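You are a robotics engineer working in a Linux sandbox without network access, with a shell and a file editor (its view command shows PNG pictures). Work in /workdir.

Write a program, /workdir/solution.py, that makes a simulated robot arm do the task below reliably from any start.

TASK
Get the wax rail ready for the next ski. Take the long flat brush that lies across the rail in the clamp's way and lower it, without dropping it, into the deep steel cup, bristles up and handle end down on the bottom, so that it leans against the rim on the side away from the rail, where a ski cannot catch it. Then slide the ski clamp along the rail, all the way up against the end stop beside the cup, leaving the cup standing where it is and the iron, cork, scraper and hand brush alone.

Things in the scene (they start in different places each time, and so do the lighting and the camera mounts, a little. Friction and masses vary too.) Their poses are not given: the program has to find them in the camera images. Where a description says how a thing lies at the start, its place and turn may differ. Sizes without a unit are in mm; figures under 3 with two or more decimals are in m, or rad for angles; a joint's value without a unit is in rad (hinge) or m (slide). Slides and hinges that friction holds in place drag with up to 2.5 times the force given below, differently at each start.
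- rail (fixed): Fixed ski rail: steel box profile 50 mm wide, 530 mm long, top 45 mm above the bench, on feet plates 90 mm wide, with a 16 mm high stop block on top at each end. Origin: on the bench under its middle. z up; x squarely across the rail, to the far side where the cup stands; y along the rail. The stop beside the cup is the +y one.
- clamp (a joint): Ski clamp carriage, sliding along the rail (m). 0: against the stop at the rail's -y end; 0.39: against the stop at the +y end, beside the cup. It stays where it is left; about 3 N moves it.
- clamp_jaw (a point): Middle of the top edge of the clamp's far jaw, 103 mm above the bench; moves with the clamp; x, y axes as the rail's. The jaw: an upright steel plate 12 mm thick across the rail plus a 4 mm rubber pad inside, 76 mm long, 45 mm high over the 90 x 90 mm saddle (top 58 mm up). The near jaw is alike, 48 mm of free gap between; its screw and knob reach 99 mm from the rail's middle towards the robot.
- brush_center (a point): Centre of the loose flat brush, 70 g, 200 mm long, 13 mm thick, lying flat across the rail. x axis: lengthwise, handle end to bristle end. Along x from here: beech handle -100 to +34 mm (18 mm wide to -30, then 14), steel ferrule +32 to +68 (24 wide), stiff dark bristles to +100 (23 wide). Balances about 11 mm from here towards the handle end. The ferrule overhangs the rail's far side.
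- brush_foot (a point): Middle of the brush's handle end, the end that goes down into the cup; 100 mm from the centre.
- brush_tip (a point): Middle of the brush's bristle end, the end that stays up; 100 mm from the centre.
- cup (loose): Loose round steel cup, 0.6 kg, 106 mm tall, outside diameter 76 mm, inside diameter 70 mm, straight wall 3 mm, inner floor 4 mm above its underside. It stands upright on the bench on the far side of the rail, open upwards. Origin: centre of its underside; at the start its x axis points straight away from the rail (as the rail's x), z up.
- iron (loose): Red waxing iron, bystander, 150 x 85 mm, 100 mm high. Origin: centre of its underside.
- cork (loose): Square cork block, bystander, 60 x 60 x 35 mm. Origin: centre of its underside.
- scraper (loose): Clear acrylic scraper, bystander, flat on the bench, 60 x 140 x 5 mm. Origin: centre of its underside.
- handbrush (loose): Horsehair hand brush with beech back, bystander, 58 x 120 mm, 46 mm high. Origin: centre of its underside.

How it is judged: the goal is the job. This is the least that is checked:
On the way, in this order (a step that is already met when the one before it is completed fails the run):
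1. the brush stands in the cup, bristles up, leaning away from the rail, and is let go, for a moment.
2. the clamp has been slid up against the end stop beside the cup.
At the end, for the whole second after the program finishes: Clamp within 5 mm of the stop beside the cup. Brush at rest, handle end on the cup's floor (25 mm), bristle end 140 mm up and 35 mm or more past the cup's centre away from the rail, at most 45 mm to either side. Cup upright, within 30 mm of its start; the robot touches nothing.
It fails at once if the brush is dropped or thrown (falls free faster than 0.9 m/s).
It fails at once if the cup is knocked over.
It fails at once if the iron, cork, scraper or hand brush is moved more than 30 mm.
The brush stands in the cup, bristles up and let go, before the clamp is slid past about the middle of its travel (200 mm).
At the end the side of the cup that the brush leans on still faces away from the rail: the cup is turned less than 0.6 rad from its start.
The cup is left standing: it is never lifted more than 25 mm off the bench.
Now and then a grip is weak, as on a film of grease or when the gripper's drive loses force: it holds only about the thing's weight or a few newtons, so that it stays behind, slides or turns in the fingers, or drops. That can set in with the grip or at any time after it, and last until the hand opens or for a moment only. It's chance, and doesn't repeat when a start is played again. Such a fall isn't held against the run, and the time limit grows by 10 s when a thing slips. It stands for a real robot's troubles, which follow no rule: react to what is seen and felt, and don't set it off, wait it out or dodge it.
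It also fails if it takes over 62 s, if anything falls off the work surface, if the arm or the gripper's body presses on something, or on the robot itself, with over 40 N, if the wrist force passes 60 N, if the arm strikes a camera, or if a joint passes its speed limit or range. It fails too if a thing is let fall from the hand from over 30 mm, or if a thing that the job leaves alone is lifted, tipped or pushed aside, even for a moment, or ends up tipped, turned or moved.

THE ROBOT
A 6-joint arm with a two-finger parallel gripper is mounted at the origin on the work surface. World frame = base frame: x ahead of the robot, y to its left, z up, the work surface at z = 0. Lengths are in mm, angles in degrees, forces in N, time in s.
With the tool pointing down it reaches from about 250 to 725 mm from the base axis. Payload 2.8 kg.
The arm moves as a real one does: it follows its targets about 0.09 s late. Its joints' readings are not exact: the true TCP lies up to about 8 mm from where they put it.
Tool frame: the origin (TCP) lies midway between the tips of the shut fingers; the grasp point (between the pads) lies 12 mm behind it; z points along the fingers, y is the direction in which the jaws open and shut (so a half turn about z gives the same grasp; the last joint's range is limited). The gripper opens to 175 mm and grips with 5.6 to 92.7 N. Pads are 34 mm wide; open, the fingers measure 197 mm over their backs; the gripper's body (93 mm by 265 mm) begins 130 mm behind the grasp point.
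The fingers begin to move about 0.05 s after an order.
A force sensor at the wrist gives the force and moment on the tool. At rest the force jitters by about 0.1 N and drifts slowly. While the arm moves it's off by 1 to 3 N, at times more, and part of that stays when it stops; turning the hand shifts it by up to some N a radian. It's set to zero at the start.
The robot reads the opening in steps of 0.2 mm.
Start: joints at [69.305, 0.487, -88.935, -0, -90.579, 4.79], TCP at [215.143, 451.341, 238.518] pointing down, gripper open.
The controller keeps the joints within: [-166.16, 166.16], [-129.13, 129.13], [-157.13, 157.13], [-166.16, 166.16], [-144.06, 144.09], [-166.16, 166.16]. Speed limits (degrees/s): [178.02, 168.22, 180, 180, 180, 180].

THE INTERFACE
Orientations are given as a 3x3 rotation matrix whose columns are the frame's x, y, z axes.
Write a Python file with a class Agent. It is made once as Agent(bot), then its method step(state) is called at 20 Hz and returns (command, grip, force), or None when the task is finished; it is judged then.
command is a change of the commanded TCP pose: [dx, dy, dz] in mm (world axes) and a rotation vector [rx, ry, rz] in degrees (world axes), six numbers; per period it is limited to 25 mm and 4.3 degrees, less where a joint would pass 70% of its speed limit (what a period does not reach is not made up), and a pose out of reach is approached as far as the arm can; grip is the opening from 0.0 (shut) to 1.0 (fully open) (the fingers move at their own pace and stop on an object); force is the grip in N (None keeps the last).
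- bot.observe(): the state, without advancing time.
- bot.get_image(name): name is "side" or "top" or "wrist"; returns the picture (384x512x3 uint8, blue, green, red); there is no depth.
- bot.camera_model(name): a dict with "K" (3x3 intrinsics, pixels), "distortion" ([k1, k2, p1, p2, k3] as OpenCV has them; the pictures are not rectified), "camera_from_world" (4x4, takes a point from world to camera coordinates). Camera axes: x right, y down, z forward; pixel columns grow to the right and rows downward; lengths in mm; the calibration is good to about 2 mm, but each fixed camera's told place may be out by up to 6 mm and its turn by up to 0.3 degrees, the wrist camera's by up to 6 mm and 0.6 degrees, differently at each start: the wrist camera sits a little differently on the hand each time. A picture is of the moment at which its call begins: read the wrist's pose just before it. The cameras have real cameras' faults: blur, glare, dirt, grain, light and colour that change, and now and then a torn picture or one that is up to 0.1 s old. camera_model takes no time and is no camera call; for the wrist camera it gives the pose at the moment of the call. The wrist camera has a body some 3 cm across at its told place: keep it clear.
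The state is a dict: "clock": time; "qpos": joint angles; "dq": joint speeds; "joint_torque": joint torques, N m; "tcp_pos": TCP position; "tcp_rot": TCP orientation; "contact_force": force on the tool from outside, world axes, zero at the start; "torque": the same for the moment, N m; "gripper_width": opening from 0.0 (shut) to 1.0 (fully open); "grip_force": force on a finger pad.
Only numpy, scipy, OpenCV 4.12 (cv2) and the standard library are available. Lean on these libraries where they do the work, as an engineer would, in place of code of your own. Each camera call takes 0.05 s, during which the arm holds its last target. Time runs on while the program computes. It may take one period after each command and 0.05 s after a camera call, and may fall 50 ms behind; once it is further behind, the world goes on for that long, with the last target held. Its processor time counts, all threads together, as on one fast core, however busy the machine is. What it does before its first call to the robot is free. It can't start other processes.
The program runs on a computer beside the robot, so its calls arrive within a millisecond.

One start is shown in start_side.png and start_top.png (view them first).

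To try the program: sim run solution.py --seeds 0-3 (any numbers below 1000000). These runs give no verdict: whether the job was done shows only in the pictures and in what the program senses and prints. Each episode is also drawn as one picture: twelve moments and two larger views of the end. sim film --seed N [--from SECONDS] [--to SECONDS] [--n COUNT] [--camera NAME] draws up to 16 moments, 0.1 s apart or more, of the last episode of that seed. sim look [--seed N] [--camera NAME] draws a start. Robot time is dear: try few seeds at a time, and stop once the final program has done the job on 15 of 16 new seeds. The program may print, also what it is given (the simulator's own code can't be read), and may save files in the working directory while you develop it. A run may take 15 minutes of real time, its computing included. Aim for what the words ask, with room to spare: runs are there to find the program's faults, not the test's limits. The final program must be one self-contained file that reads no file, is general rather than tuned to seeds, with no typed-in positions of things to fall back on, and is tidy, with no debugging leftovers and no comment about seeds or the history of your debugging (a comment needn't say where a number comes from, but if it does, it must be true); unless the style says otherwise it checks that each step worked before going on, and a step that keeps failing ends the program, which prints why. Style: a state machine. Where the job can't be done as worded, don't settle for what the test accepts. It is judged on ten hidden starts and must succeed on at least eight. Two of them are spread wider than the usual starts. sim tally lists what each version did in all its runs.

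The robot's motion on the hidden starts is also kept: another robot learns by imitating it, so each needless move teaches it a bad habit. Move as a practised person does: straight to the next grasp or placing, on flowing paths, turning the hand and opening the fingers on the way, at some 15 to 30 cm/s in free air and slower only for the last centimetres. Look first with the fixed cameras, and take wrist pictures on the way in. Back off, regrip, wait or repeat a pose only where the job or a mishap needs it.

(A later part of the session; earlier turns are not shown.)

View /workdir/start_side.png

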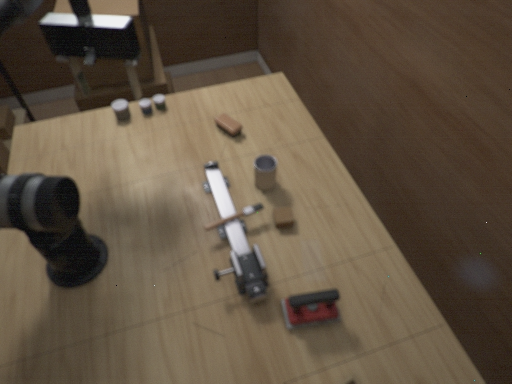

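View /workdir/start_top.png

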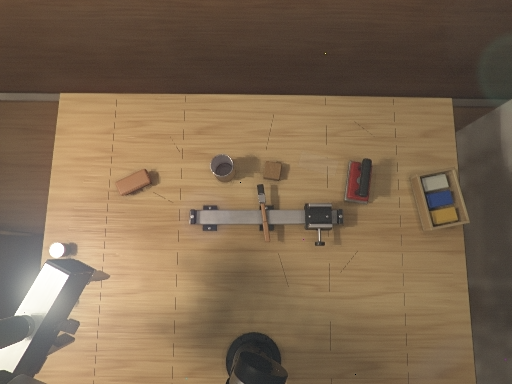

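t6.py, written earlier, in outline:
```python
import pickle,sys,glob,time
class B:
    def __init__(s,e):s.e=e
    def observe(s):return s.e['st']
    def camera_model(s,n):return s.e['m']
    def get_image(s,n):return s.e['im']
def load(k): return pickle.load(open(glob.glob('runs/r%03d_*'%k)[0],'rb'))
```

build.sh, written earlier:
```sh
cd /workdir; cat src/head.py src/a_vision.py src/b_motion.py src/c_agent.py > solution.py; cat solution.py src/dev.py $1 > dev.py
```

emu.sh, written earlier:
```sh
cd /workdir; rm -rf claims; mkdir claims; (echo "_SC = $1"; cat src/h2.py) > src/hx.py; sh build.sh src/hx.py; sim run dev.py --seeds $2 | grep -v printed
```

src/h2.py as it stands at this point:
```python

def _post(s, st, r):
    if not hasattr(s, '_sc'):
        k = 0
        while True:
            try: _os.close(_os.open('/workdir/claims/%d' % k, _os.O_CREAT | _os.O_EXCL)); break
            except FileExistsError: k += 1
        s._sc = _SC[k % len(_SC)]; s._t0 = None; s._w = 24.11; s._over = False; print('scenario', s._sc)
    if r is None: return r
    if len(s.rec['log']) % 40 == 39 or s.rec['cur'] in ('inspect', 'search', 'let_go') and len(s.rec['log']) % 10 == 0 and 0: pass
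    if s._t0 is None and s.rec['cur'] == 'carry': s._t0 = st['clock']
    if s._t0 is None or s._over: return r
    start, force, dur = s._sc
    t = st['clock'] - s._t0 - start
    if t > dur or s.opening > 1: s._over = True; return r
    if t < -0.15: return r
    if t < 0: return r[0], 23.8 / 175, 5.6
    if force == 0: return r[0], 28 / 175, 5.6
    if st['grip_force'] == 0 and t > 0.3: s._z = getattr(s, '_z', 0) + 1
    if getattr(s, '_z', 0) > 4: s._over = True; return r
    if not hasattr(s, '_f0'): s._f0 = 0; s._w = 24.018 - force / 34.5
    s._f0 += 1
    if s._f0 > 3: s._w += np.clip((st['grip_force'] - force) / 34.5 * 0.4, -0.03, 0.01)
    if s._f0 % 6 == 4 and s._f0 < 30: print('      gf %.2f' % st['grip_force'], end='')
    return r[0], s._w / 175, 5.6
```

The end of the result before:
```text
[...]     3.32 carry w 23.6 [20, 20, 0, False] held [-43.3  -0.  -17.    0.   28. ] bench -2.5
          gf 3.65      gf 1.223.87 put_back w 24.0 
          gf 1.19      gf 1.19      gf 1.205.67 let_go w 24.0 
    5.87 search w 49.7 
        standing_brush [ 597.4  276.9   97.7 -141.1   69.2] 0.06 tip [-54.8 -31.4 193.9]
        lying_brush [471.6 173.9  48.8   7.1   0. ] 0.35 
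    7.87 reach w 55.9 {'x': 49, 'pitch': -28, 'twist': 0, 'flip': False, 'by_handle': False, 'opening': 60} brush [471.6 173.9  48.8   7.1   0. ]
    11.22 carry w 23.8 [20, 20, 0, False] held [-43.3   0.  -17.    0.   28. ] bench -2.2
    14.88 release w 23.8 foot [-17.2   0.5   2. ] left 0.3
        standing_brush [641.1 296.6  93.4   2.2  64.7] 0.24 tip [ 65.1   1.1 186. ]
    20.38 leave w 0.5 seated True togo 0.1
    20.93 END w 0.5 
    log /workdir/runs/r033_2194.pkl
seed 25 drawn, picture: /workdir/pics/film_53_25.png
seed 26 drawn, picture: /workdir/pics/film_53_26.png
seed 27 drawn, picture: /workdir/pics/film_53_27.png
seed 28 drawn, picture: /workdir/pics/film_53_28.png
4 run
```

```bash
cd /workdir; sh emu.sh "[(1.9,0.7,0.5),(2.3,0.7,99),(2.9,0.5,99),(1.7,0,0.4)]" 29-32 | grep -v -e drawn -e log
cat > src/h4.py <<'E'

_cg = choose_grasp
def choose_grasp(brush, rail, clamp, cup, blocks, blocked):
    _G['n'] = _G.get('n', 0) + 1
    if _G['n'] == 2 and _G['mode'] == 'handle':
        blocked = [to_world(brush, (x, 0, 0)) for x in (35, 45, 55, 65, 75, 85)] * 2
    return _cg(brush, rail, clamp, cup, blocks, blocked)
_G = {}
_post0 = _post
def _post(s, st, r):
    r = _post0(s, st, r)
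    _G['mode'] = s._sc[3] if len(s._sc) > 3 else _G.get('mode'); s._sc = s._sc[:3]
    return r
_cp = carry_path
def carry_path(hand, held, cup, upright):
    if isinstance(_G['mode'], int) and _G['n'] == 1:
        foot = carried(hand, held); foot = foot - along(foot, 0, 100)
        class W(Stand):
            pass
        way = Stand(0, 0, 0, False); way.entry = way.lean = 14 if abs(_G['mode']) < 150 else -8
        way.turn = _G['mode'] if abs(_G['mode']) < 150 else 0
        st_ = lambda h, c=False: way.foot(cup, h, way.entry, c)
        feet, sp = rounded(foot, (raised(foot, 107), 220, 90), (st_(158, True), FAST, 44), (st_(38), 150, 0), (st_(14), 70, 0), (st_(-6), 24, 0))
        return way, hand_for(feet, held), sp
    return _cp(hand, held, cup, upright)
E
sed -i 's/    start, force, dur = s._sc/    start, force, dur = s._sc[:3]/' src/h2.py
rm -rf claims; mkdir claims; (echo "_SC = [(1.2,0,0.4,'handle'),(0.8,0,0.4,'handle'),(99,0,0,65),(99,0,0,180)]"; cat src/h2.py src/h4.py) > src/hx.py; sh build.sh src/hx.py; sim run dev.py --seeds 33-36 | grep -v -e printed -e log
```

```text
seed 29: ran (25.37 s, 0.33 s of it while the program computed)
  peaks (forces smoothed over 0.04 s; joint_speed as a share of its limit): {'wrist_N': 24.95, 'joint_speed': 0.49}
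    scenario (2.3, 0.7, 99)
    0.00 reach w 174.9 {'x': 49, 'pitch': -20, 'twist': 0, 'flip': False, 'by_handle': False, 'opening': 60} brush [587.6  18.9  51.5   6.5   0. ]
    4.03 carry w 23.8 [20, 20, 10, False] held [-46.   -0.  -10.8   0.   20. ] bench -2.8
          gf 0.47      gf 0.047.28 release w 24.0 foot [-14.5  -2.8  18.1] left 0.8
        standing_brush [ 660.9  187.3   96.1 -136.3   68.5] 0.19 tip [-52.  -34.4 192. ]
        standing_brush [ 656.1  201.2   91.  -155.8   62.2] 0.28 tip [-62.8  -8.5 182.3]
        standing_brush [648.9 210.   91.  169.7  60.5] 0.18 tip [-63.8  31.  180.9]
        standing_brush [ 652.3  204.9   91.  -173.4   60.5] 0.15 tip [-65.7  13.  180.9]
        standing_brush [ 650.5  195.2   91.  -149.4   62. ] 0.19 tip [-64.4 -15.2 182.2]
    9.62 search w 0.5 
        standing_brush [ 656.8  201.3   88.5 -159.    62.3] 0.27 tip [-67.2  -7.6 182.3]
    11.93 reach w 0.5 {'x': 49, 'pitch': 40, 'twist': 0, 'flip': True, 'by_handle': False, 'opening': 60} brush [ 656.8  201.3   88.5 -159.    62.3]
    14.53 carry w 23.6 [0, 17, 0, False] held [-10.4   0.  -35.9   0.   77.7] bench -5.3
    17.02 lean w 23.6 foot [-14.5  -0.    5.9] left 0.7
    18.07 release w 23.6 foot [-10.9   1.5   8.3] left -0.1
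        standing_brush [695.6 215.1  88.5  11.2  61. ] 0.50 tip [ 69.2   0.4 181.3]
    23.43 leave w 0.5 seated True togo 0.2
    23.98 END w 0.5 
seed 30: ran (15.17 s, 0.28 s of it while the program computed)
  peaks (forces smoothed over 0.04 s; joint_speed as a share of its limit): {'wrist_N': 19.33, 'joint_speed': 0.42}
    scenario (2.9, 0.5, 99)
    0.00 reach w 174.9 {'x': 49, 'pitch': -20, 'twist': 0, 'flip': False, 'by_handle': False, 'opening': 60} brush [569.9 -85.5  51.5   3.7   0. ]
    4.22 carry w 23.8 [20, 20, 10, False] held [-46.    0.  -10.8   0.   20. ] bench -4.2
          gf 0.54      gf 0.83      gf 0.038.22 release w 24.0 foot [-18.4  -3.1  -4.9] left -0.0
        standing_brush [717.5  71.1  99.9  14.   78.3] 0.25 tip [ 48.1   3.1 202. ]
    13.22 leave w 0.5 seated True togo 2.3
    13.78 END w 0.5 
seed 31: ran (17.11 s, 1.06 s of it while the program computed)
  peaks (forces smoothed over 0.04 s; joint_speed as a share of its limit): {'wrist_N': 4.28, 'joint_speed': 0.49}
    scenario (1.7, 0, 0.4)
    0.00 reach w 174.9 {'x': 49, 'pitch': -24, 'twist': 0, 'flip': False, 'by_handle': False, 'opening': 60} brush [530.8 -41.2  51.5  -1.4   0. ]
    4.08 carry w 23.6 [20, 20, 0, False] held [-44.8   0.  -13.9   0.   24. ] bench -0.2
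    6.13 inspect w 28.0 
    6.48 let_go w 4.4 
    6.73 search w 41.4 
        standing_brush [ 670.6   40.1   92.7 -131.4   63. ] 0.07 tip [-38.1 -50.5 184.7]
        lying_brush [808.2 -39.6   3.6 123.1   0. ] 0.38 
    8.38 reach w 55.9 {'x': 49, 'pitch': -15, 'twist': 0, 'flip': False, 'by_handle': False, 'opening': 60} brush [808.2 -39.6   3.6 123.1   0. ]
    13.46 inspect w 23.6 
    Stopping: the arm cannot stand the brush up as it is held
    15.61 END w 23.6 
seed 32: ran (26.67 s, 0.97 s of it while the program computed)
  peaks (forces smoothed over 0.04 s; joint_speed as a share of its limit): {'wrist_N': 16.1, 'joint_speed': 0.57}
    scenario (1.9, 0.7, 0.5)
    0.00 reach w 174.9 {'x': 49, 'pitch': -28, 'twist': 0, 'flip': False, 'by_handle': False, 'opening': 60} brush [485.2  57.3  51.5  32.6   0. ]
    3.48 carry w 23.6 [20, 20, 0, False] held [-43.3   0.  -17.    0.   28. ] bench 1.8
          gf 0.806.23 let_go w 3.0 
    6.48 search w 40.9 
        standing_brush [ 571.3  161.    92.2 -132.8   62. ] 0.05 tip [-56.8 -36.2 182.1]
        lying_brush [ 712.8  185.9    4.9 -134.9    0. ] 0.25 
    8.23 reach w 55.9 {'x': 49, 'pitch': -15, 'twist': 0, 'flip': False, 'by_handle': False, 'opening': 60} brush [ 712.8  185.9    4.9 -134.9    0. ]
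    13.62 carry w 12.7 [20, 20, 10, False] held [-46.1  -0.  -11.2   0.   15. ] bench -4.3
    19.57 release w 12.7 foot [-17.7  -2.9   0.6] left 0.3
        standing_brush [ 557.5  166.6   91.3 -127.1   64.2] 0.11 tip [-56.6 -33.9 185.7]
        standing_brush [592.7 193.4  89.5  24.9  60.4] 0.26 tip [ 71.1   7.5 180.8]
    24.73 leave w 0.5 seated True togo 0.5
    25.27 END w 0.5 
4 run
seed 33: stopped at 14.98 s: the force at the wrist passed 60 N (14.98 s, 1.72 s of it while the program computed)
  peaks (forces smoothed over 0.04 s; joint_speed as a share of its limit): {'wrist_N': 60.06, 'joint_speed': 0.45}
    scenario (0.8, 0, 0.4, 'handle')
    0.00 reach w 174.9 {'x': 49, 'pitch': -28, 'twist': 0, 'flip': False, 'by_handle': False, 'opening': 60} brush [466.3  81.7  51.5   2.4   0. ]
    3.61 carry w 23.8 [20, 20, 0, False] held [-43.2  -0.  -17.2   0.   28. ] bench -3.8
    5.16 let_go w 1.6 
    5.41 search w 40.2 
        standing_brush [595.5 190.   89.8 -86.7  58.6] 0.04 tip [ -6.9 -68.8 179.2]
        lying_brush [563.4  90.9  38.3  12.4 -21. ] 0.15 
        standing_brush [ 588.1  178.2  101.4 -101.8   85.1] 0.04 tip [-12.6 -35.1 205.1]
        lying_brush [561.6  88.9  28.3  14.1 -15. ] 0.18 
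    8.62 reach w 55.9 {'x': -11, 'pitch': 0, 'twist': 0, 'flip': False, 'by_handle': True, 'opening': 60} brush [561.6  88.9  28.3  14.1 -15. ]
    12.37 lay_down w 12.7 
    14.72 let_go w 12.7 
    14.97 search w 49.7 
seed 34: ran (29.47 s, 1.72 s of it while the program computed)
  peaks (forces smoothed over 0.04 s; joint_speed as a share of its limit): {'wrist_N': 18.21, 'joint_speed': 0.53}
    scenario (1.2, 0, 0.4, 'handle')
    0.00 reach w 174.9 {'x': 49, 'pitch': -28, 'twist': 0, 'flip': False, 'by_handle': False, 'opening': 60} brush [449.4 181.8  51.5   6.9   0. ]
    3.30 carry w 23.6 [20, 20, 0, False] held [-43.2  -0.  -17.1   0.   28. ] bench -1.1
    5.20 let_go w 4.4 
    5.45 search w 41.4 
        standing_brush [565.9 346.1 104.4 153.2  85.5] 0.05 tip [-29.   17.  205.2]
        lying_brush [596.9 273.4   5.4  -6.7   0. ] 0.32 
    7.15 reach w 55.9 {'x': -70, 'pitch': 0, 'twist': 0, 'flip': False, 'by_handle': True, 'opening': 60} brush [596.9 273.4   5.4  -6.7   0. ]
    10.63 lay_down w 17.6 
    13.33 let_go w 17.6 
    13.53 search w 45.1 
        standing_brush [ 575.3  320.3   94.6 -124.4   63.2] 0.12 tip [-40.9 -47.8 184.8]
        lying_brush [447.5 172.7  50.4   3.6   0. ] 0.40 
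    14.98 reach w 55.9 {'x': 49, 'pitch': -28, 'twist': 0, 'flip': False, 'by_handle': False, 'opening': 60} brush [447.5 172.7  50.4   3.6   0. ]
    18.47 carry w 23.8 [20, 20, 0, False] held [-43.3  -0.  -16.9   0.   28. ] bench -2.4
    22.07 release w 23.8 foot [-17.3   0.7   4.5] left 0.4
        standing_brush [616.4 335.9 101.7   8.7  77.2] 0.28 tip [ 51.3   1.  201.6]
    27.52 leave w 0.5 seated True togo -1.1
    28.07 END w 0.5 
seed 35: ran (28.77 s, 0.33 s of it while the program computed)
  peaks (forces smoothed over 0.04 s; joint_speed as a share of its limit): {'wrist_N': 15.6, 'joint_speed': 0.57}
    scenario (99, 0, 0, 65)
    0.00 reach w 174.9 {'x': 49, 'pitch': -28, 'twist': 0, 'flip': False, 'by_handle': False, 'opening': 60} brush [459.2 -63.8  51.5 -12.2   0. ]
    4.17 carry w 23.8 [14, 14, 65, False] held [-43.3  -0.  -17.    0.   28. ] bench -4.6
    8.07 release w 23.8 foot [ -4.7 -10.6   5.6] left 0.5
        standing_brush [689.8  32.9 100.3  36.5  81.8] 0.51 tip [ 20.8  37.5 203.8]
        standing_brush [688.8  33.5 100.9  36.4  85.6] 0.48 tip [ 18.5  32.3 205.2]
        standing_brush [688.4  32.9 100.9  37.8  88.1] 0.44 tip [ 17.1  28.6 205.4]
        standing_brush [678.8  28.4  89.3  34.7  61.6] 0.39 tip [ 34.   58.7 181.8]
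        standing_brush [679.1   3.2 100.3  20.   81. ] 0.29 tip [ 26.   31.4 203.6]
        standing_brush [677.9  12.1  89.3  37.3  62. ] 0.26 tip [ 33.7  59.6 182.1]
    10.78 search w 0.5 
        standing_brush [691.6  29.8  91.1  37.   63.4] 0.35 tip [ 33.7  59.5 185. ]
    13.28 reach w 0.5 {'x': 49, 'pitch': 15, 'twist': 0, 'flip': False, 'by_handle': False, 'opening': 60} brush [691.6  29.8  91.1  37.   63.4]
    16.27 carry w 23.8 [0, 17, 0, False] held [-32.5   0.  -24.6   0.   48.4] bench -4.6
    20.27 lean w 23.8 foot [-15.1   0.3   7.5] left 0.8
    21.32 release w 23.8 foot [-15.5   1.    8.1] left -0.1
        standing_brush [696.3   4.4  97.3 -34.4  74.6] 0.45 tip [ 55.1  -3.7 198.2]
    26.82 leave w 0.5 seated True togo 0.4
    27.38 END w 0.5 
seed 36: ran (26.52 s, 0.97 s of it while the program computed)
  peaks (forces smoothed over 0.04 s; joint_speed as a share of its limit): {'wrist_N': 27.34, 'joint_speed': 0.57}
    scenario (99, 0, 0, 180)
    0.00 reach w 174.9 {'x': 49, 'pitch': -24, 'twist': 0, 'flip': False, 'by_handle': False, 'opening': 60} brush [537.6  80.8  51.5  20.3   0. ]
    3.60 carry w 23.8 [-8, -8, 0, False] held [-44.7   0.  -14.    0.   24. ] bench -4.3
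    8.20 release w 23.8 foot [8.6 0.5 6. ] left 0.4
        standing_brush [ 583.   238.6   89.5 -140.7   58.2] 0.10 tip [-75.6 -15.  178.8]
        standing_brush [625.6 266.6 101.1  22.   84.3] 0.06 tip [ 40.1  -3.2 205. ]
        standing_brush [ 581.6  244.5   89.5 -155.1   59.8] 0.09 tip [-69.3   2.8 180.3]
        standing_brush [ 580.8  243.1   89.5 -144.9   60.2] 0.14 tip [-68.9  -6.5 180.6]
        standing_brush [ 579.1  243.2   89.5 -147.1   60.5] 0.11 tip [-69.1  -3.4 180.9]
    10.75 search w 0.5 
        standing_brush [ 578.7  242.2   91.3 -153.4   65.3] 0.22 tip [-67.5   2.1 186.4]
        lying_brush [ 573.9  239.9   95.5 -154.2   69. ] 0.13 
    13.00 reach w 0.5 {'x': 49, 'pitch': 40, 'twist': 0, 'flip': True, 'by_handle': False, 'opening': 60} brush [ 578.7  242.2   91.3 -153.4   65.3]
    16.27 carry w 23.8 [0, 17, 0, False] held [-12.9   0.  -35.3   0.   74.7] bench -4.3
    18.57 lean w 23.8 foot [-13.8  -0.1   9.3] left 0.8
    19.57 release w 23.8 foot [-11.   -1.2  13.7] left -0.1
        standing_brush [619.8 268.7  93.   20.9  66.3] 0.41 tip [ 62.8   1.1 188.9]
    24.57 leave w 0.5 seated True togo 2.1
    25.12 END w 0.5 
seed 33 drawn, picture: /workdir/pics/film_61_33.png
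seed 34 drawn, picture: /workdir/pics/film_61_34.png
seed 35 drawn, picture: /workdir/pics/film_61_35.png
seed 36 drawn, picture: /workdir/pics/film_61_36.png
4 run
```

```bash
cd /workdir; sim film --seed 33 --from 11.5 --to 15 --n 12; sim film --seed 33 --from 11.5 --to 15 --n 12 --camera wrist; ls runs | tail -9; ls -t pics | head -3; cat src/c_agent.py
```

View /workdir/pics/film_61_33.png

```text
picture: /workdir/pics/part_3_33.png
picture: /workdir/pics/part_4_33.png
r033_2194.pkl
r034_2192.pkl
r035_9861.pkl
r036_9862.pkl
r037_9858.pkl
r038_9860.pkl
r039_19503.pkl
r040_19506.pkl
r041_19504.pkl
part_4_33.png
part_3_33.png
film_61_36.png


# ---------------------------------------------------------------- planning

def carried(hand, held):
    """The brush's pose in the world, given its pose in the hand's frame."""
    return np.r_[to_world(hand, held[:3]), hand[3], hand[4] + held[4]]


def hand_for(feet, held):
    """Hand poses that put the foot of the held brush at these poses."""
    hand = feet + along(feet, 0, BRUSH_HALF) - np.r_[0, 0, 0, 0, held[4]]
    hand[..., :3] -= axes(hand) @ held[:3]
    return hand


class Grasp:
    """A pinch of the brush at `x` along it, with the hand at `pitch` and turned by `twist` from its line."""

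    def __init__(self, x, pitch, twist, flip):
        self.x, self.pitch, self.twist, self.flip = x, pitch, twist, flip
        self.by_handle, self.opening = x < 30, None

    def on(self, brush, bench):
        """The hand's pose, the brush's pose in the hand, and how far the bench keeps the pads up."""
        brush = flipped(brush) if self.flip else brush
        pinch = np.r_[to_world(brush, (self.x, 0, 0)), brush[3] + self.twist, brush[4]]
        hand = np.r_[pinch[:4], self.pitch]
        hand -= along(hand, 2, 6.0 if abs(wrap(2 * brush[4])) < 90 else 12.0)
        lift = max(0.0, bench + 1 + PAD_HALF * np.sin(np.radians(abs(self.pitch))) - hand[2])
        hand = raised(hand, lift)
        held = np.r_[to_local(hand, to_world(pinch, (-self.x, 0, 0))), 0, brush[4] - self.pitch]
        return hand, held, lift


class Stand:
    """A way to stand the brush in the cup: it goes in at `entry` degrees from upright and ends at `lean`."""

    def __init__(self, entry, lean, turn, flip):
        self.entry, self.lean, self.turn, self.flip = entry, lean, turn, flip

    def foot(self, cup, height, lean, centred=False):
        back = 0.0 if centred else 0.5 * (CUP_TOP - CUP_FLOOR) * np.tan(np.radians(self.lean))
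        cup = cup + np.r_[0, 0, 0, self.turn, 0]
        foot = np.r_[to_world(cup, (-back, 0, height)), cup[3], 90 - lean]
        return flipped(foot) if self.flip else foot

    def key_poses(self, cup, held):
        feet = [self.foot(cup, CUP_TOP + 30, self.entry, centred=True),
                self.foot(cup, CUP_FLOOR, self.entry), self.foot(cup, CUP_FLOOR, self.lean)]
        return hand_for(np.array(feet), held)


def ways_to_stand(cup, held, upright):
    """Comfortable ways, best first. A brush that may swing in the fingers goes in upright."""
    angles = [(0, 17), (10, 17), (20, 20)] if upright else [(20, 20), (23, 23)]
    ways = (Stand(entry, lean, turn, flip)
            for (entry, lean), flip, turn in product(angles, (False, True), (0, 10, -10, 20, -20)))
    return (way for way in ways if comfortable(way.key_poses(cup, held)))


def finger_corners(width, margin, heights):
    """Corners of both fingers in the tool frame, at distances behind the tips."""
    return np.array([[(x, side * (width / 2 + y), -h) for x in (-PAD_HALF - margin, PAD_HALF + margin)
                      for h in heights for y in (-margin, margin + min(6 + h / 8, 14))] for side in (1, -1)])


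BODY_CORNERS = np.array(list(product((-48, 48), (-134, 134), (-140, -250))), float)


def overlap(hand, opening, rail, clamp, cup, blocks):
    """How deep the open hand would cut into a fixture or a block when coming down to this pose."""
    body = list(product((-48, 0, 48), range(-135, 136, 30), (-140,)))
    points = np.r_[finger_corners(opening, 3, range(0, 140, 15)).reshape(-1, 3), body]
    points = hand[:3] + points @ (axes(hand) @ HAND_TO_TOOL).T
    depths = [((BLOCK_HALF, BLOCK_HALF, BLOCK_TOP) - np.abs(to_local(block, points))).min(axis=1) for block in blocks]
    # A block is an uncertain sighting, so it never rules a grasp out on its own.
    return max(0.0, depth_in_fixtures(points, rail, clamp, cup).max()) + min(np.max(depths, initial=0.0), 7.0)


def in_cup(point, cup):
    return np.linalg.norm(point[:2] - cup[:2]) < CUP_RADIUS and point[2] < cup[2] + CUP_TOP + 10


def stands_well(brush, cup):
    x, y, z = to_local(cup, to_world(brush, (BRUSH_HALF, 0, 0)))
    return in_cup(to_world(brush, (-BRUSH_HALF, 0, 0)), cup) and x > 40 and abs(y) < 38 and z > 150


def above(hand):
    return raised(hand, max(180 - hand[2], 75))


def across_rail(rail, y, flip):
    """The foot's pose for a brush that lies balanced across the rail, bristles to the far side."""
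    foot = np.r_[to_world(rail, (12 - BRUSH_HALF, y, RAIL_TOP + BRUSH_THICK / 2)), rail[3], 0]
    return flipped(foot) if flip else foot


def choose_grasp(brush, rail, clamp, cup, blocks, blocked):
    """The easiest clear grasp from which the brush can be stood up, or else laid across the rail."""
    standing = in_cup(to_world(brush, (-BRUSH_HALF, 0, 0)), cup)
    twists, both = (0, 10, -10, 20, -20), (False, True)
    ways = list(product((49, 62, 76), (-28, -24, -20, -15, -8, 0, 15, 28, 40), twists, both))
    if abs(brush[4]) < 40:
        ways += product((-11, 12, -45, -70), (0, -12, 12), twists, both)
    options = []
    for way in ways:
        grasp = Grasp(*way)
        hand, held, lift = grasp.on(brush, rail[2])
        cost = 0.4 * lift ** 2 + 3 * abs(grasp.twist) + 0.2 * abs(wrap(hand[3] - cup[3]))
        cost += 200 * sum(np.linalg.norm(hand[:2] - place[:2]) < 20 for place in blocked)
        tilt = min(held[4], 180 - held[4])
        if grasp.by_handle:
            options.append((cost + 110 + abs(grasp.x + 11) + abs(grasp.pitch), grasp, hand, held))
        elif tilt >= 8:
            options.append((cost + abs(tilt - 45) + abs(grasp.x - 49) + 40 * (held[4] > 90), grasp, hand, held))

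    def leads_on(grasp, held):
        if grasp.by_handle:
            return comfortable(hand_for(across_rail(rail, 0, grasp.flip), held))
        return any(ways_to_stand(cup, held, standing))

    best, best_cost = None, 450.0
    for cost, grasp, hand, held in sorted(options, key=lambda option: option[0]):
        if cost >= best_cost:
            break
        grasp.opening, cost = min(((opening, cost + extra + 30 * overlap(hand, opening, rail, clamp, cup, blocks))
                                   for opening, extra in ((60, 0), (38 if grasp.by_handle else 44, 15))),
                                  key=lambda choice: choice[1])
        if cost < best_cost and comfortable([hand, above(hand)]) and leads_on(grasp, held):
            best, best_cost = grasp, cost
    return best


def carry_path(hand, held, cup, upright):
    """Hand poses and speeds that take the brush's foot over the rim and down onto the cup's floor."""
    brush = carried(hand, held)
    foot = brush - along(brush, 0, BRUSH_HALF)
    inside = in_cup(foot, cup)
    for way in ways_to_stand(cup, held, upright or inside):
        end = way.key_poses(cup, held)[1]
        spin = unwound(end) - end

        def station(height, centred=False):
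            return way.foot(cup, height, way.entry, centred) + spin

        if inside:
            middle = np.r_[cup[:2], max(foot[2] + 10, cup[2] + 35), foot[3], station(0)[4]]
            legs = [(middle, 100, 8), (np.r_[middle[:3], station(0)[3:]], FAST, 8)]
        else:
            clear = CUP_TOP + (32 if upright else 52)
            legs = [(raised(foot, max(cup[2] + clear - foot[2], 0)), 220, 25 if upright else 90),
                    (station(clear, centred=True), FAST, clear - CUP_TOP - 8), (station(38), 150, 0)]
        slow_from, overtravel = (24, 15) if upright or inside else (14, 10)
        feet, speeds = rounded(foot, *legs, (station(slow_from), 70, 0), (station(CUP_FLOOR - overtravel), 24, 0))
        poses = hand_for(feet, held)
        if comfortable(poses, margin=0.4):
            return way, poses, speeds
    return None


# ----------------------------------------------------------- state machine

GRIP_FORCE = 60.0
PUSH_HEIGHT, PUSH_PITCH, FINGER_BACK = 80.0, 15.0, 8.5
EMPTY, RELEASE_OPENING = 8.0, 56.0
CLEAR_LIFT = 145.0      # below this lift the rail clutters the wrist camera's view of the bristles
WRIST_LAST_ROW = 246    # the gripper's body fills the wrist picture from here down
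TRIES = {"look": 3, "grasp": 6, "inspect": 6, "search": 3, "push": 4}


class Agent:
    def __init__(self, bot):
        cv2.setNumThreads(1)
        self.bot = bot
        self.now = bot.observe()
        self.target, self.opening = hand_pose(self.now), FULL_OPENING
        self.path_clock = self.last_picture = self.now["clock"]
        self.camera_offsets = {"wrist": np.zeros(3), "side": None}
        self.forces, self.blocked, self.tries = [], [], dict.fromkeys(TRIES, 0)
        self.enter(self.look)

    def step(self, state):
        self.now = state
        self.forces.append(state["contact_force"])
        self.state()
        if self.state is None:
            return None
        # A picture holds the arm for a period; half of that is made up before it and half after.
        clock = self.bot.observe()["clock"] + self.picture_next * PERIOD / 2
        before = self.target
        if self.glide:
            self.target = self.glide.advance(before, np.clip(clock - self.path_clock, 0, 2 * PERIOD))
        self.path_clock = clock
        turn = Rotation.from_matrix(axes(self.target) @ axes(before).T).as_rotvec(degrees=True)
        return np.r_[(self.target - before)[:3], turn], self.opening / FULL_OPENING, GRIP_FORCE

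    # -- helpers

    def enter(self, state, glide=None):
        self.state, self.glide, self.picture_next = state, glide, False
        self.entered = self.bot.observe()["clock"]
        self.path_clock = max(self.path_clock, self.entered - PERIOD)

    def give_up(self, reason):
        print("Stopping:", reason)
        self.state = None

    def may_try(self, what, reason):
        self.tries[what] += 1
        if self.tries[what] > TRIES[what]:
            self.give_up(reason)
        return self.state is not None

    def path(self, *legs):
        return Glide(*rounded(self.target, *legs))

    def settled(self, time=0.3):
        """Whether the path has ended and the arm has had time to come to rest."""
        if self.glide and not self.glide.done:
            self.entered = self.now["clock"]
        return self.waited >= time

    def felt(self, direction):
        """The recent rise of the force along a direction; the sensor's offset changes too much to be used."""
        force = np.array(self.forces[-12:]) @ direction
        return force[-1] - np.median(force)

    @property
    def waited(self):
        return self.now["clock"] - self.entered

    @property
    def width(self):
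        return self.now["gripper_width"] * FULL_OPENING

    @property
    def rail(self):
        return np.median(self.rail_sightings, axis=0)

    @property
    def cup(self):
        """The cup's pose, its x axis pointing away from the rail."""
        rail = self.rail
        return np.r_[self.cup_track.at(rail[2])[:3], rail[3], 0]

    # -- seeing

    def picture_due(self, interval=0.3):
        due, self.picture_next = self.picture_next, False
        if not due:
            self.picture_next = self.now["clock"] - self.last_picture > interval - 1.5 * PERIOD
        return due

    def view(self, name):
        """A picture in the frame of the arm's own readings, with the hand blanked out."""
        self.now = self.bot.observe()
        self.last_picture = self.now["clock"]
        model = self.bot.camera_model(name)
        view = View(self.bot.get_image(name), model)
        pos, rot = self.now["tcp_pos"], self.now["tcp_rot"]
        if name == "wrist":
            view = view.rebased(rot @ self.camera_offsets[name])
            view.channels[WRIST_LAST_ROW:] = np.nan
        else:
            if self.camera_offsets[name] is None:
                seen, score = RAIL.fit([view], self.rail, [5, 5, 0, 0, 0], rounds=5, count=80)
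                self.camera_offsets[name] = (seen - self.rail)[:3] * (score > SEEN / 2)
            view = view.rebased(self.camera_offsets[name])
            view.hide(pos + BODY_CORNERS @ rot.T)
        for finger in finger_corners(self.width, 1.5, (0, 64, 130)):
            view.hide(pos + finger @ rot.T)
        return view

    def hand_view(self, name):
        """A picture in the hand's frame, and the same in the world's."""
        view = self.view(name)
        return view.rebased(self.now["tcp_pos"], self.now["tcp_rot"] @ HAND_TO_TOOL), view

    def calibrate_wrist(self):
        """Find how the wrist camera really sits from where it sees the pads of the open hand."""
        now, model = self.bot.observe(), self.bot.camera_model("wrist")
        view = View(self.bot.get_image("wrist"), model).rebased(now["tcp_pos"], now["tcp_rot"])
        pads, score = PADS.fit([view], np.zeros(5), [4, 4, 4, 0, 0], rounds=7)
        if score > 2 * SEEN:
            self.camera_offsets["wrist"] = pads[:3]

    def refine_rail(self, view):
        doubt = 2 if len(self.rail_sightings) < 3 else 1
        rail, score = RAIL.fit([view], self.rail, [4 * doubt, 4 * doubt, 3, 0.6, 0], rounds=5)
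        if score > SEEN:
            self.rail_sightings = self.rail_sightings[-4:] + [rail]

    def refine_cup(self, view):
        self.cup_track.update(view, self.rail[2], [5, 5, 0, 0, 0])

    def likely_turns(self):
        """How far the brush may have turned in the fingers: gravity swings it towards upright."""
        to_upright, turns = 90 - self.target[4] - self.held[4], np.arange(-135, 136, 3)
        return turns[np.abs(turns - to_upright) <= max(abs(to_upright) + 9, 45)]

    def handle_moved(self):
        """Whether the side camera sees the handle at another angle than it is held."""
        poses = slipped_poses(self.held, self.likely_turns(), [0], np.arange(-20, 13, 4))
        scores = BRUSH.score([self.hand_view("side")[0]], poses, reach=4)
        unmoved = np.abs(poses[:, 4] - self.held[4]) < 8
        return scores.max() > SEEN / 2 and scores[unmoved].max() < 0.6 * scores.max()

    def tip_moved(self):
        """Whether the wrist camera sees the bristles' tip out of its place; None if it sees no tip."""
        in_hand, view = self.hand_view("wrist")
        self.refine_cup(view)
        slides = np.arange(-8, 30, 0.5)
        scores = BRISTLE_TIP.score([in_hand], slipped_poses(self.held, [0], slides, [0]))
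        expected, tolerance = (2.0, 5.5) if self.tip_slide is None else (self.tip_slide, 3.0)
        in_place = np.where(np.abs(slides - expected) <= tolerance, scores, 0)
        if in_place.max() < 0.55 * max(scores.max(), 0.5):
            return True if scores.max() > 0.35 else None
        if self.tip_slide is None:
            self.tip_slide = slides[in_place.argmax()]
        return False

    def watch_brush(self):
        """Take one picture, with the camera that can tell best, and count the doubts in a row."""
        tip_in_view = self.lifted and self.held[4] < 50 and not self.tip_lost
        moved = self.tip_moved() if tip_in_view else self.handle_moved()
        self.tip_lost = moved is None
        self.doubts = self.doubts + 1 if moved or self.tip_lost else 0

    # -- the brush

    def look(self):
        if not self.may_try("look", "cannot find rail, clamp, cup and brush in the overhead picture"):
            return
        pictures = [self.bot.get_image("top") for _ in range(3)]
        median = np.maximum(np.minimum(*pictures[:2]), np.minimum(np.maximum(*pictures[:2]), pictures[2]))
        top = View(median, self.bot.camera_model("top"))
        found = survey(top)
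        if min(score for _, score in found.values()) < 0.75 * SEEN:
            return
        self.calibrate_wrist()
        self.rail_sightings, self.clamp = [found["rail"][0]], found["clamp"][0]
        self.cup_track = Track(CUP, found["cup"][0], top, 0.0)
        self.free_place = to_local(self.rail, found["brush"][0][:3])[1]
        self.start_reach(found["brush"][0], top)

    def start_reach(self, brush, view):
        if not self.may_try("grasp", "the brush keeps getting away"):
            return
        rail, first = self.rail, self.tries["grasp"] == 1
        blocks = [] if first else find_blocks(view, brush, rail, self.clamp, self.cup)
        self.grasp = choose_grasp(brush, rail, self.clamp, self.cup, blocks, self.blocked)
        if self.grasp is None:
            return self.give_up("the brush lies where the hand cannot take it")
        self.opening, self.brush_track = self.grasp.opening, Track(BRUSH, brush, view, rail[2])
        self.grasp_aim = self.grasp.on(brush, rail[2])[0]
        aim = unwound(self.grasp_aim)
        descent = [(raised(aim, 20), 200, 0), (aim, 90, 0)] if first else [(raised(aim, 42), 150, 0), (aim, 40, 0)]
        self.enter(self.reach, self.path((above(aim), FAST, 0.75 * (above(aim) - aim)[2]), *descent))

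    def reach(self):
        if self.glide.speed < 155 and self.glide.left < 2 and self.felt(UP) > (12 if self.glide.speed > 45 else 6):
            touch = raised(self.target, self.now["tcp_pos"][2] + 1 - self.target[2])
            if touch[2] > self.grasp_aim[2] + self.glide.shift[2] + 10:
                self.blocked.append(touch)
                return self.start_search(self.brush_track.at(self.rail[2]))
            return self.enter(self.close, self.path((touch, 60, 0)))
        if self.glide.done:
            self.opening = 0.0
            return self.enter(self.close)
        if 0.25 < self.glide.left < 1.85 and self.picture_due():
            view = self.view("wrist")
            self.refine_rail(view)
            self.refine_cup(view)
            bench = self.rail[2]
            self.brush_track.update(view, bench, [5, 5, 0, 2, 0])
            self.glide.shift = self.grasp.on(self.brush_track.at(bench), bench)[0] - self.grasp_aim

    def close(self):
        if self.glide and not self.glide.done:
            return
        self.opening = 0.0
        gripping = self.now["grip_force"] > 0.5 * GRIP_FORCE
        if not gripping and self.waited < 0.9 and self.width > EMPTY:
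            return
        bench = self.rail[2]
        hand, self.held, _ = self.grasp.on(self.brush_track.at(bench), bench)
        self.held[:3] += (hand[2] - self.target[2]) * axes(hand)[2]
        if not gripping or not EMPTY < self.width < FERRULE_WIDTH + 6:
            return self.start_let_go()
        self.picked_at, self.slipped, self.lifted = self.target, False, False
        if self.grasp.by_handle:
            return self.start_lay_down()
        self.start_carry()

    def start_lay_down(self):
        """The ferrule could not be reached where the brush fell, so it goes back across the rail first."""
        rail, brush = self.rail, carried(self.target, self.held)
        foot, end = brush - along(brush, 0, BRUSH_HALF), across_rail(rail, self.free_place, self.grasp.flip)
        hand = hand_for(end, self.held)
        end += unwound(hand) - hand
        lift = max(145 - min(foot[2], 2 * brush[2] - foot[2]), 0)
        feet, speeds = rounded(foot, (raised(foot, lift), 200, 25), (raised(end, 95), FAST, 25),
                               (raised(end, 14), 150, 0), (raised(end, -9), 25, 0))
        self.enter(self.lay_down, Glide(hand_for(feet, self.held), speeds))

    def lay_down(self):
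        if self.width < EMPTY:
            self.start_let_go(self.glide.brake())
        elif self.glide.done or self.glide.left < 1.8 and self.felt(UP) > (4.5 if self.glide.speed < 40 else 11):
            self.start_let_go()

    def start_carry(self):
        self.cup_aim = self.cup
        plan = carry_path(self.target, self.held, self.cup_aim, upright=self.slipped)
        if plan is None and self.target[4] < 0:
            # A hand that is tilted back cannot reach high enough; straighten it on the way up.
            high = np.r_[self.target[:2], max(self.target[2], 285), self.target[3], 5]
            halfway = np.r_[high[:2], max(self.target[2], 205), high[3], 0.6 * self.target[4]]
            return self.enter(self.inspect, self.path((halfway, 200, 30), (high, 200, 0)))
        if plan is None:
            return self.give_up("the arm cannot stand the brush up as it is held")
        self.last_picture = self.now["clock"] + 0.1
        self.way, self.doubts, self.tip_slide, self.tip_lost = plan[0], 0, None, False
        self.enter(self.carry, Glide(*plan[1:]))

    def carry(self):
        if self.width < EMPTY:
            return self.start_let_go(self.glide.brake())
        self.lifted |= self.target[2] - self.picked_at[2] > CLEAR_LIFT
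        foot = to_world(carried(self.target, self.held), (-BRUSH_HALF, 0, 0))
        low = in_cup(foot, self.cup) and self.glide.left < 2.4 and self.glide.speed < 40
        if self.glide.done or low and self.felt(UP) > 4.5:
            return self.start_lean()
        if in_cup(foot, self.cup) and self.felt(UP) > 11:
            return self.enter(self.inspect, self.path((raised(self.target, 30), 150, 0)))
        if low and self.slipped:
            self.picture_next = False       # the floor pushes a weakly held brush up; that is no new slip
        elif self.picture_due(0.1 if self.doubts else 0.3):
            self.watch_brush()
            self.glide.shift = np.r_[(self.cup - self.cup_aim)[:2], 0, 0, 0]
        if self.doubts >= 2:
            near_start = np.linalg.norm((self.target - self.picked_at) * PATH_METRIC) < 105
            self.enter(self.put_back if near_start and not self.slipped else self.inspect, self.glide.brake())

    def put_back(self):
        """The brush turned as it came up and still rests on its handle: lay it down for a fresh grip."""
        arrived = self.glide.done and np.abs(self.target - self.picked_at).max() < 1
        if arrived or self.width < EMPTY:
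            self.start_let_go()
        elif self.felt(UP) > 20:
            self.enter(self.inspect, self.path((raised(self.target, 30), 150, 0)))
        elif self.glide.done:
            self.glide = self.path((raised(self.picked_at, 15), 120, 0), (self.picked_at, 50, 0))

    def inspect(self):
        """Measure how the brush now sits in the fingers, and carry on from there."""
        if self.width < EMPTY:
            return self.start_let_go()
        if not self.settled() or not self.may_try("inspect", "the brush keeps moving in the fingers"):
            return
        views = [self.hand_view("wrist")[0], self.hand_view("side")[0]]
        poses = slipped_poses(self.held, self.likely_turns(), np.arange(-8, 45, 4), (-4, 0, 4))
        scores = BRUSH.score(views, poses, reach=3)
        unmoved = np.linalg.norm((poses - self.held) * (1, 1, 1, 0, 2), axis=1) < 11
        if scores[unmoved].max() < 0.85 * scores.max():
            self.held = BRUSH.fit(views, poses[scores.argmax()], [2, 0, 2, 0, 2], rounds=4)[0]
            self.slipped = True
        self.start_carry()

    def start_lean(self):
        """The foot is down. A brush that went in upright is now leant over about its foot."""
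        if self.way.entry == self.way.lean:
            return self.start_release()
        brush = carried(raised(self.target, self.now["tcp_pos"][2] - self.target[2]), self.held)
        swing = (self.way.lean - self.way.entry) * (1 if self.way.flip else -1)
        feet = brush - along(brush, 0, BRUSH_HALF) + np.outer(np.linspace(0, 1, 20), [0, 0, 2, 0, swing])
        self.unloaded = np.median(self.forces[-12:], axis=0)[2]
        self.enter(self.lean, Glide(np.r_[[self.target], hand_for(feet, self.held)[1:]], np.full(20, 110)))

    def lean(self):
        self.glide.shift[2] += 0.03 * max(self.now["contact_force"][2] - self.unloaded - 6, 0)
        if self.glide.left < -0.1:
            self.start_release()

    def start_release(self):
        self.opening = RELEASE_OPENING
        self.enter(self.release)

    def release(self):
        if self.width > RELEASE_OPENING - 16:
            back = raised(self.target, 65) + along(self.cup + np.r_[0, 0, 0, self.way.turn, 0], 0, -65)
            self.start_clamp(False, (back, 200, 45))
        elif self.waited > 2:
            self.give_up("the fingers do not open")

    def start_let_go(self, glide=None):
        self.opening = RELEASE_OPENING
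        self.enter(self.let_go, glide)

    def let_go(self):
        if self.settled(0.0) and self.width > RELEASE_OPENING - 16:
            self.start_search(carried(self.target, self.held))
        elif self.waited > 2:
            self.give_up("the fingers do not open")

    def start_search(self, last_seen):
        """Go to where the wrist camera overlooks the place; each further try looks from elsewhere."""
        if not self.may_try("search", "cannot find the brush"):
            return
        rail, self.last_seen = self.rail, last_seen
        x, y, _ = to_local(rail, last_seen[:3])
        height, pitch = ((215, 0), (300, -18), (260, 22))[self.tries["search"] - 1]
        lookout = unwound(np.r_[to_world(rail, (np.clip(x - 110, -70, 10), y, height)), rail[3], pitch])
        clear = raised(self.target, max(215 - self.target[2], 0))
        self.enter(self.search, self.path((clear, 220, 50), (lookout, FAST, 0)))

    def search(self):
        if not self.settled():
            return
        if np.abs(self.target[:3] - self.now["tcp_pos"]).max() > 4:
            self.target, self.glide = unwound(hand_pose(self.now)), None
        wrist = self.view("wrist")
        self.refine_rail(wrist)
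        rail, views = self.rail, [wrist, self.view("side")]
        cup, score = CUP.fit([wrist], self.cup, [10, 10, 0, 0, 0])
        if score > SEEN and np.linalg.norm((cup - self.cup)[:2]) > 5:
            self.cup_track = Track(CUP, cup, wrist, rail[2])
        clamp, score = find_clamp([wrist], rail)
        if score > SEEN and abs(clamp - self.clamp) > 8:
            self.clamp = clamp
        brush, score = standing_brush(views, self.cup)
        if score < 1.5 * SEEN:
            lying = lying_brush(views, self.last_seen, rail, self.clamp, self.cup)
            brush, score = max((brush, score), lying, key=lambda fit: fit[1])
        if score < SEEN * (0.75 if self.tries["search"] == TRIES["search"] else 1.1):
            return self.start_search(self.last_seen)
        self.tries["search"] = 0
        if stands_well(brush, self.cup):
            return self.start_clamp(True)
        self.start_reach(brush, wrist)

    # -- the clamp

    def pusher(self, place):
        """The hand's pose with the back of a finger on the far jaw's end, for the clamp at `place`."""
        rail = self.rail
        return np.r_[to_world(rail, (JAW_X, place - JAW_HALF - FINGER_BACK, PUSH_HEIGHT)), rail[3], PUSH_PITCH]

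    def start_clamp(self, brush_checked, *first_legs):
        if not self.may_try("push", "the clamp does not get to the stop"):
            return
        self.brush_checked = brush_checked
        self.behind = self.pusher(self.clamp - 15)
        self.hover = raised(self.behind, 85)
        pushes = [(self.pusher(place), speed, 0) for place, speed in (
            (self.clamp + 6, 70), (CLAMP_END - 24, 220), (CLAMP_END - 10, 60), (CLAMP_END + 22, 20))
            if place > self.clamp]
        self.enter(self.to_clamp, self.path(*first_legs, (self.hover, FAST, 70), (self.behind, 160, 8), *pushes))

    def to_clamp(self):
        if self.waited > 0.8:
            self.opening = 0.0
        if self.glide.passed(self.behind):
            return self.enter(self.push, self.glide)
        if self.glide.passed(self.hover):
            if not self.brush_checked or self.felt(UP) > 15:
                self.start_search(self.cup)
        elif not self.brush_checked and self.waited > 0.8 and self.picture_due():
            view = self.view("wrist")
            cup, cup_score = CUP.fit([view], self.cup, [7, 7, 0, 0, 0], rounds=5, count=80)
            brush, score = standing_brush([view], cup)
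            self.brush_checked = min(cup_score, score) > SEEN and stands_well(brush, cup)

    def push(self):
        rail = self.rail
        to_go = (self.pusher(CLAMP_END)[:3] - self.now["tcp_pos"]) @ axes(rail)[:, 1]
        blocked = self.felt(-axes(rail)[:, 1]) > (7 if to_go < 12 and self.waited > 0.6 else 17)
        if blocked or self.glide.done:
            self.seated = blocked and to_go < 12
            back = self.target + along(rail, 1, -14)
            self.enter(self.leave, self.path((back, 120, 8), (raised(back, 35), 200, 0)))

    def leave(self):
        if self.glide.done:
            if self.seated:
                self.state = None
            else:
                self.start_search(self.cup)
```

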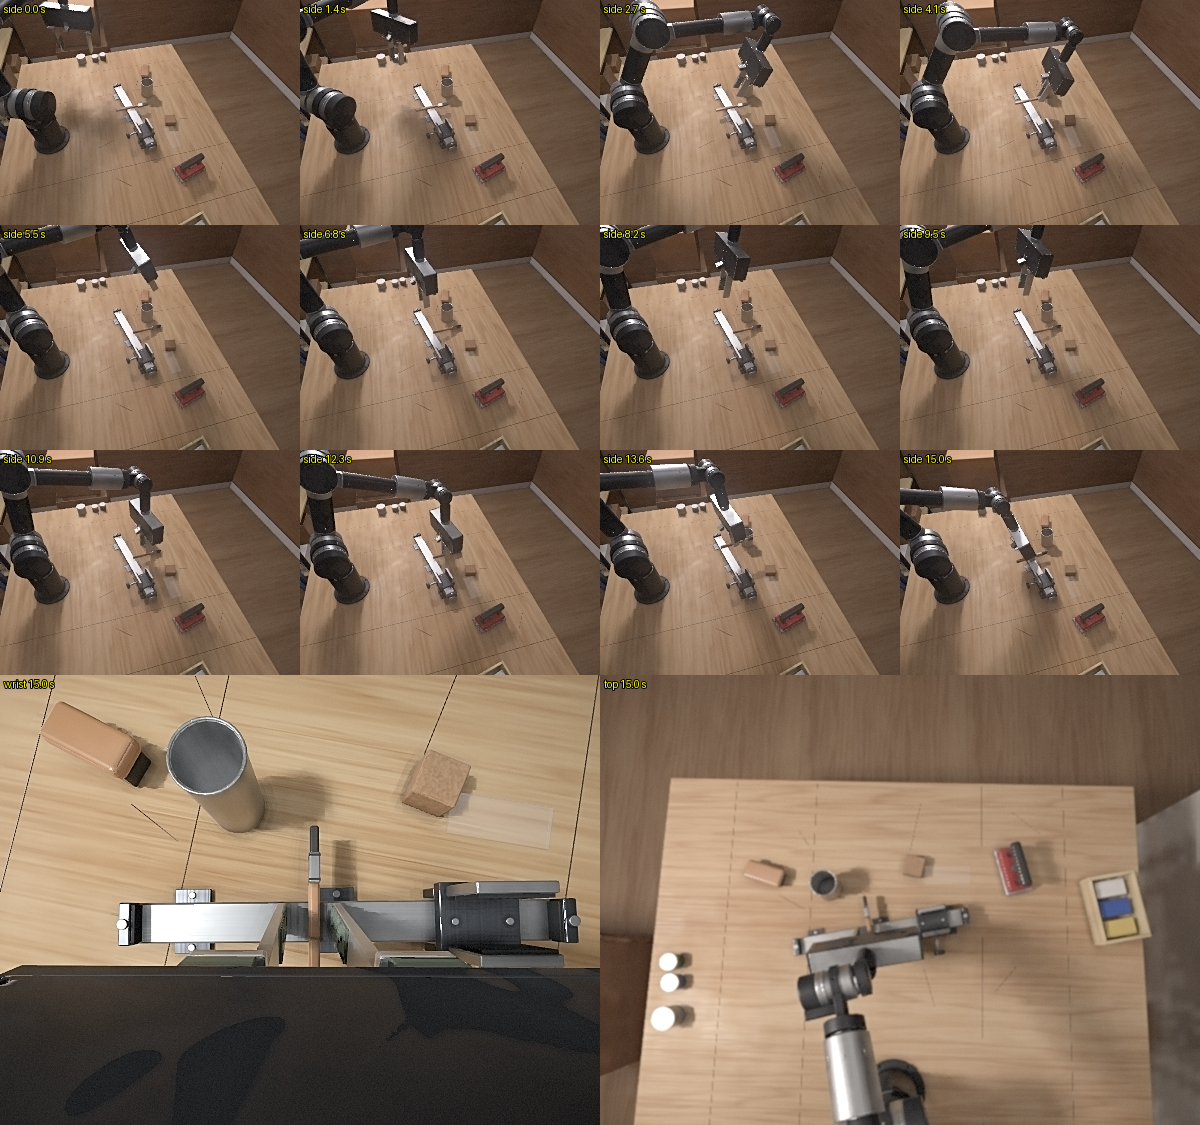

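```bash
cd /workdir; sh build.sh; cat > t14.py <<'E'
from t6 import *
for k in range(35,39):
    r=load(k);L=r['log'];print(k,'%.1f'%L[-1]['st']['clock'])
    if 15<L[-1]['st']['clock']<16:
        e=[x for x in L if x['state']=='inspect'][-1];c=[x for x in L if x['state']=='close'][-1]
        print(e['target'],e['held'],e['cup'])
        for x in (c,e):
            hand,held,cup=x['target'],x['held'],x['cup']
            for way in list(ways_to_stand(cup,held,False))[:2]:
                end=way.key_poses(cup,held)[1];spin=unwound(end)-end;b=carried(hand,held);foot=b-along(b,0,100)
                f,_=rounded(foot,(raised(foot,max(158-foot[2],0)),220,90),(way.foot(cup,158,way.entry,True)+spin,270,40),(way.foot(cup,38,way.entry)+spin,150,0))
                print(vars(way));print(joints(hand_for(f,held))[::30])
    if 23<L[-1]['st']['clock']<24.5:
        for x in L:
            if 6.2<x['st']['clock']<7.5: print('%.2f'%x['st']['clock'],x['st']['tcp_pos'],x['st']['contact_force'],x['doubts'],x['tip_slide'],'%.2f'%x['st']['grip_force'])
        print(L[100]['cup'],L[-1]['cup'])
E
python3 t14.py; sim film --seed 29 --from 6.2 --to 8.4 --n 12
```

```text
35 13.8
36 15.6
[713.1   3.3 285.  123.9   5. ] [-46.1  -0.  -11.2   0.   15. ] [679.7  56.7  -4.6  -0.5   0. ]
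{'entry': 20, 'lean': 20, 'turn': -10, 'flip': False}
[[  10.    46.2  -61.2  -14.8  -67.1 -108.7]
 [  10.    44.8  -48.   -12.6  -82.6 -109.7]
 [   nan    nan    nan    nan    nan    nan]
 [   nan    nan    nan    nan    nan    nan]
 [  -1.8   42.   -38.3   18.6  -83.6  -49.2]
 [  -1.1   15.1  -77.    18.1  -54.7  -30.9]
 [  11.    -6.7 -108.9  -18.2  -29.7   23.5]
 [  17.2   -8.3 -127.6  -69.1  -24.    84. ]]
{'entry': 20, 'lean': 20, 'turn': 20, 'flip': False}
[[  10.    46.2  -61.2  -14.8  -67.1 -108.7]
 [   9.9   44.6  -48.2  -12.3  -82.6 -110.1]
 [   nan    nan    nan    nan    nan    nan]
 [   nan    nan    nan    nan    nan    nan]
 [  -4.7   32.9  -51.6   27.1  -79.7  -60.8]
 [  -5.8    5.4  -89.8   35.2  -51.4  -52.7]
 [  -1.7   -9.6 -116.5   42.4  -26.2  -51.9]]
{'entry': 20, 'lean': 20, 'turn': -10, 'flip': False}
[[   1.2   49.9  -18.9    4.6 -113.8 -120.9]
 [   nan    nan    nan    nan    nan    nan]
 [  -4.6   49.1  -21.    24.1 -103.   -70.3]
 [  -6.4   25.5  -58.4   27.2  -75.8  -54.8]
 [  -1.5    3.7  -89.8   20.4  -46.9  -30.3]
 [  15.4  -10.8 -116.5  -38.6  -28.5   48.4]
 [  16.5   -7.  -129.5  -76.3  -22.5   91.5]]
{'entry': 20, 'lean': 20, 'turn': 20, 'flip': False}
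[[   1.2   49.9  -18.9    4.6 -113.8 -120.9]
 [   nan    nan    nan    nan    nan    nan]
 [  -6.1   44.8  -28.5   28.1 -101.3  -75.6]
 [  -9.2   20.9  -66.2   35.3  -74.5  -65.3]
 [  -5.5   -3.4 -100.3   37.9  -43.8  -51.7]
 [  -2.4   -8.3 -118.3   47.8  -24.5  -58.1]]
37 24.0
6.22 [724.1 226.3 284.3] [ 1.3 -2.5  6.7] 0 5.0 59.88
6.33 [721.4 229.7 267.9] [ 0.3 -2.8  2.5] 0 5.0 59.88
6.38 [720.6 230.4 260.2] [ 3.5 -2.3  3.7] 0 5.0 5.60
6.42 [719.7 230.6 252.3] [ 2.2 -3.5  2.9] 0 5.0 5.60
6.47 [718.4 230.5 244.4] [ 1.5 -4.2  2.9] 0 5.0 3.47
6.53 [717.5 230.6 236.9] [ 2.1 -2.6  5.3] 0 5.0 0.47
6.62 [715.3 229.9 221.4] [ 0.9 -3.1  2.5] 0 5.0 0.35
6.67 [715.3 229.3 215. ] [ 2.4 -2.1  5.2] 0 5.0 1.76
6.72 [714.6 228.5 207.1] [ 2.5 -1.4  3.8] 0 5.0 0.63
6.78 [713.4 227.7 198.7] [ 0.5 -2.8  4.1] 0 5.0 0.25
6.83 [712.4 226.9 190.5] [ 2.1 -1.8  4.3] 1 5.0 0.12
6.92 [709.9 225.3 174.9] [ 2.7 -1.2  4.5] 1 5.0 0.04
6.97 [709.9 224.8 170.4] [ 2.2 -2.6  5.1] 0 5.0 0.19
7.08 [710.9 224.2 163.1] [ 2.  -3.   7.6] 0 5.0 1.16
7.12 [711.5 224.  160.5] [ 1.6 -2.4  9. ] 0 5.0 1.99
7.17 [712.  223.9 157.6] [ 1.6 -3.2 11.2] 0 5.0 3.31
7.22 [712.4 223.8 154.4] [-0.2 -2.5 14. ] 0 5.0 4.87
7.28 [712.9 223.7 151.9] [ 0.5 -2.3 15.9] 0 5.0 5.67
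7.33 [713.5 223.7 150.1] [ 0.2 -2.  19.4] 0 5.0 7.39
7.38 [712.4 223.5 146.9] [ 3.7 -2.1  6.5] 0 5.0 0.00
7.42 [711.3 223.2 144.3] [ 2.3 -2.4  4.5] 0 5.0 0.00
7.47 [710.8 223.  143.2] [ 2.1 -3.1  4.5] 0 5.0 0.00
[676.7 207.7  -2.8  14.2   0. ] [678.1 209.1  -5.3  14.2   0. ]
38 25.3
picture: /workdir/pics/part_5_29.png
```

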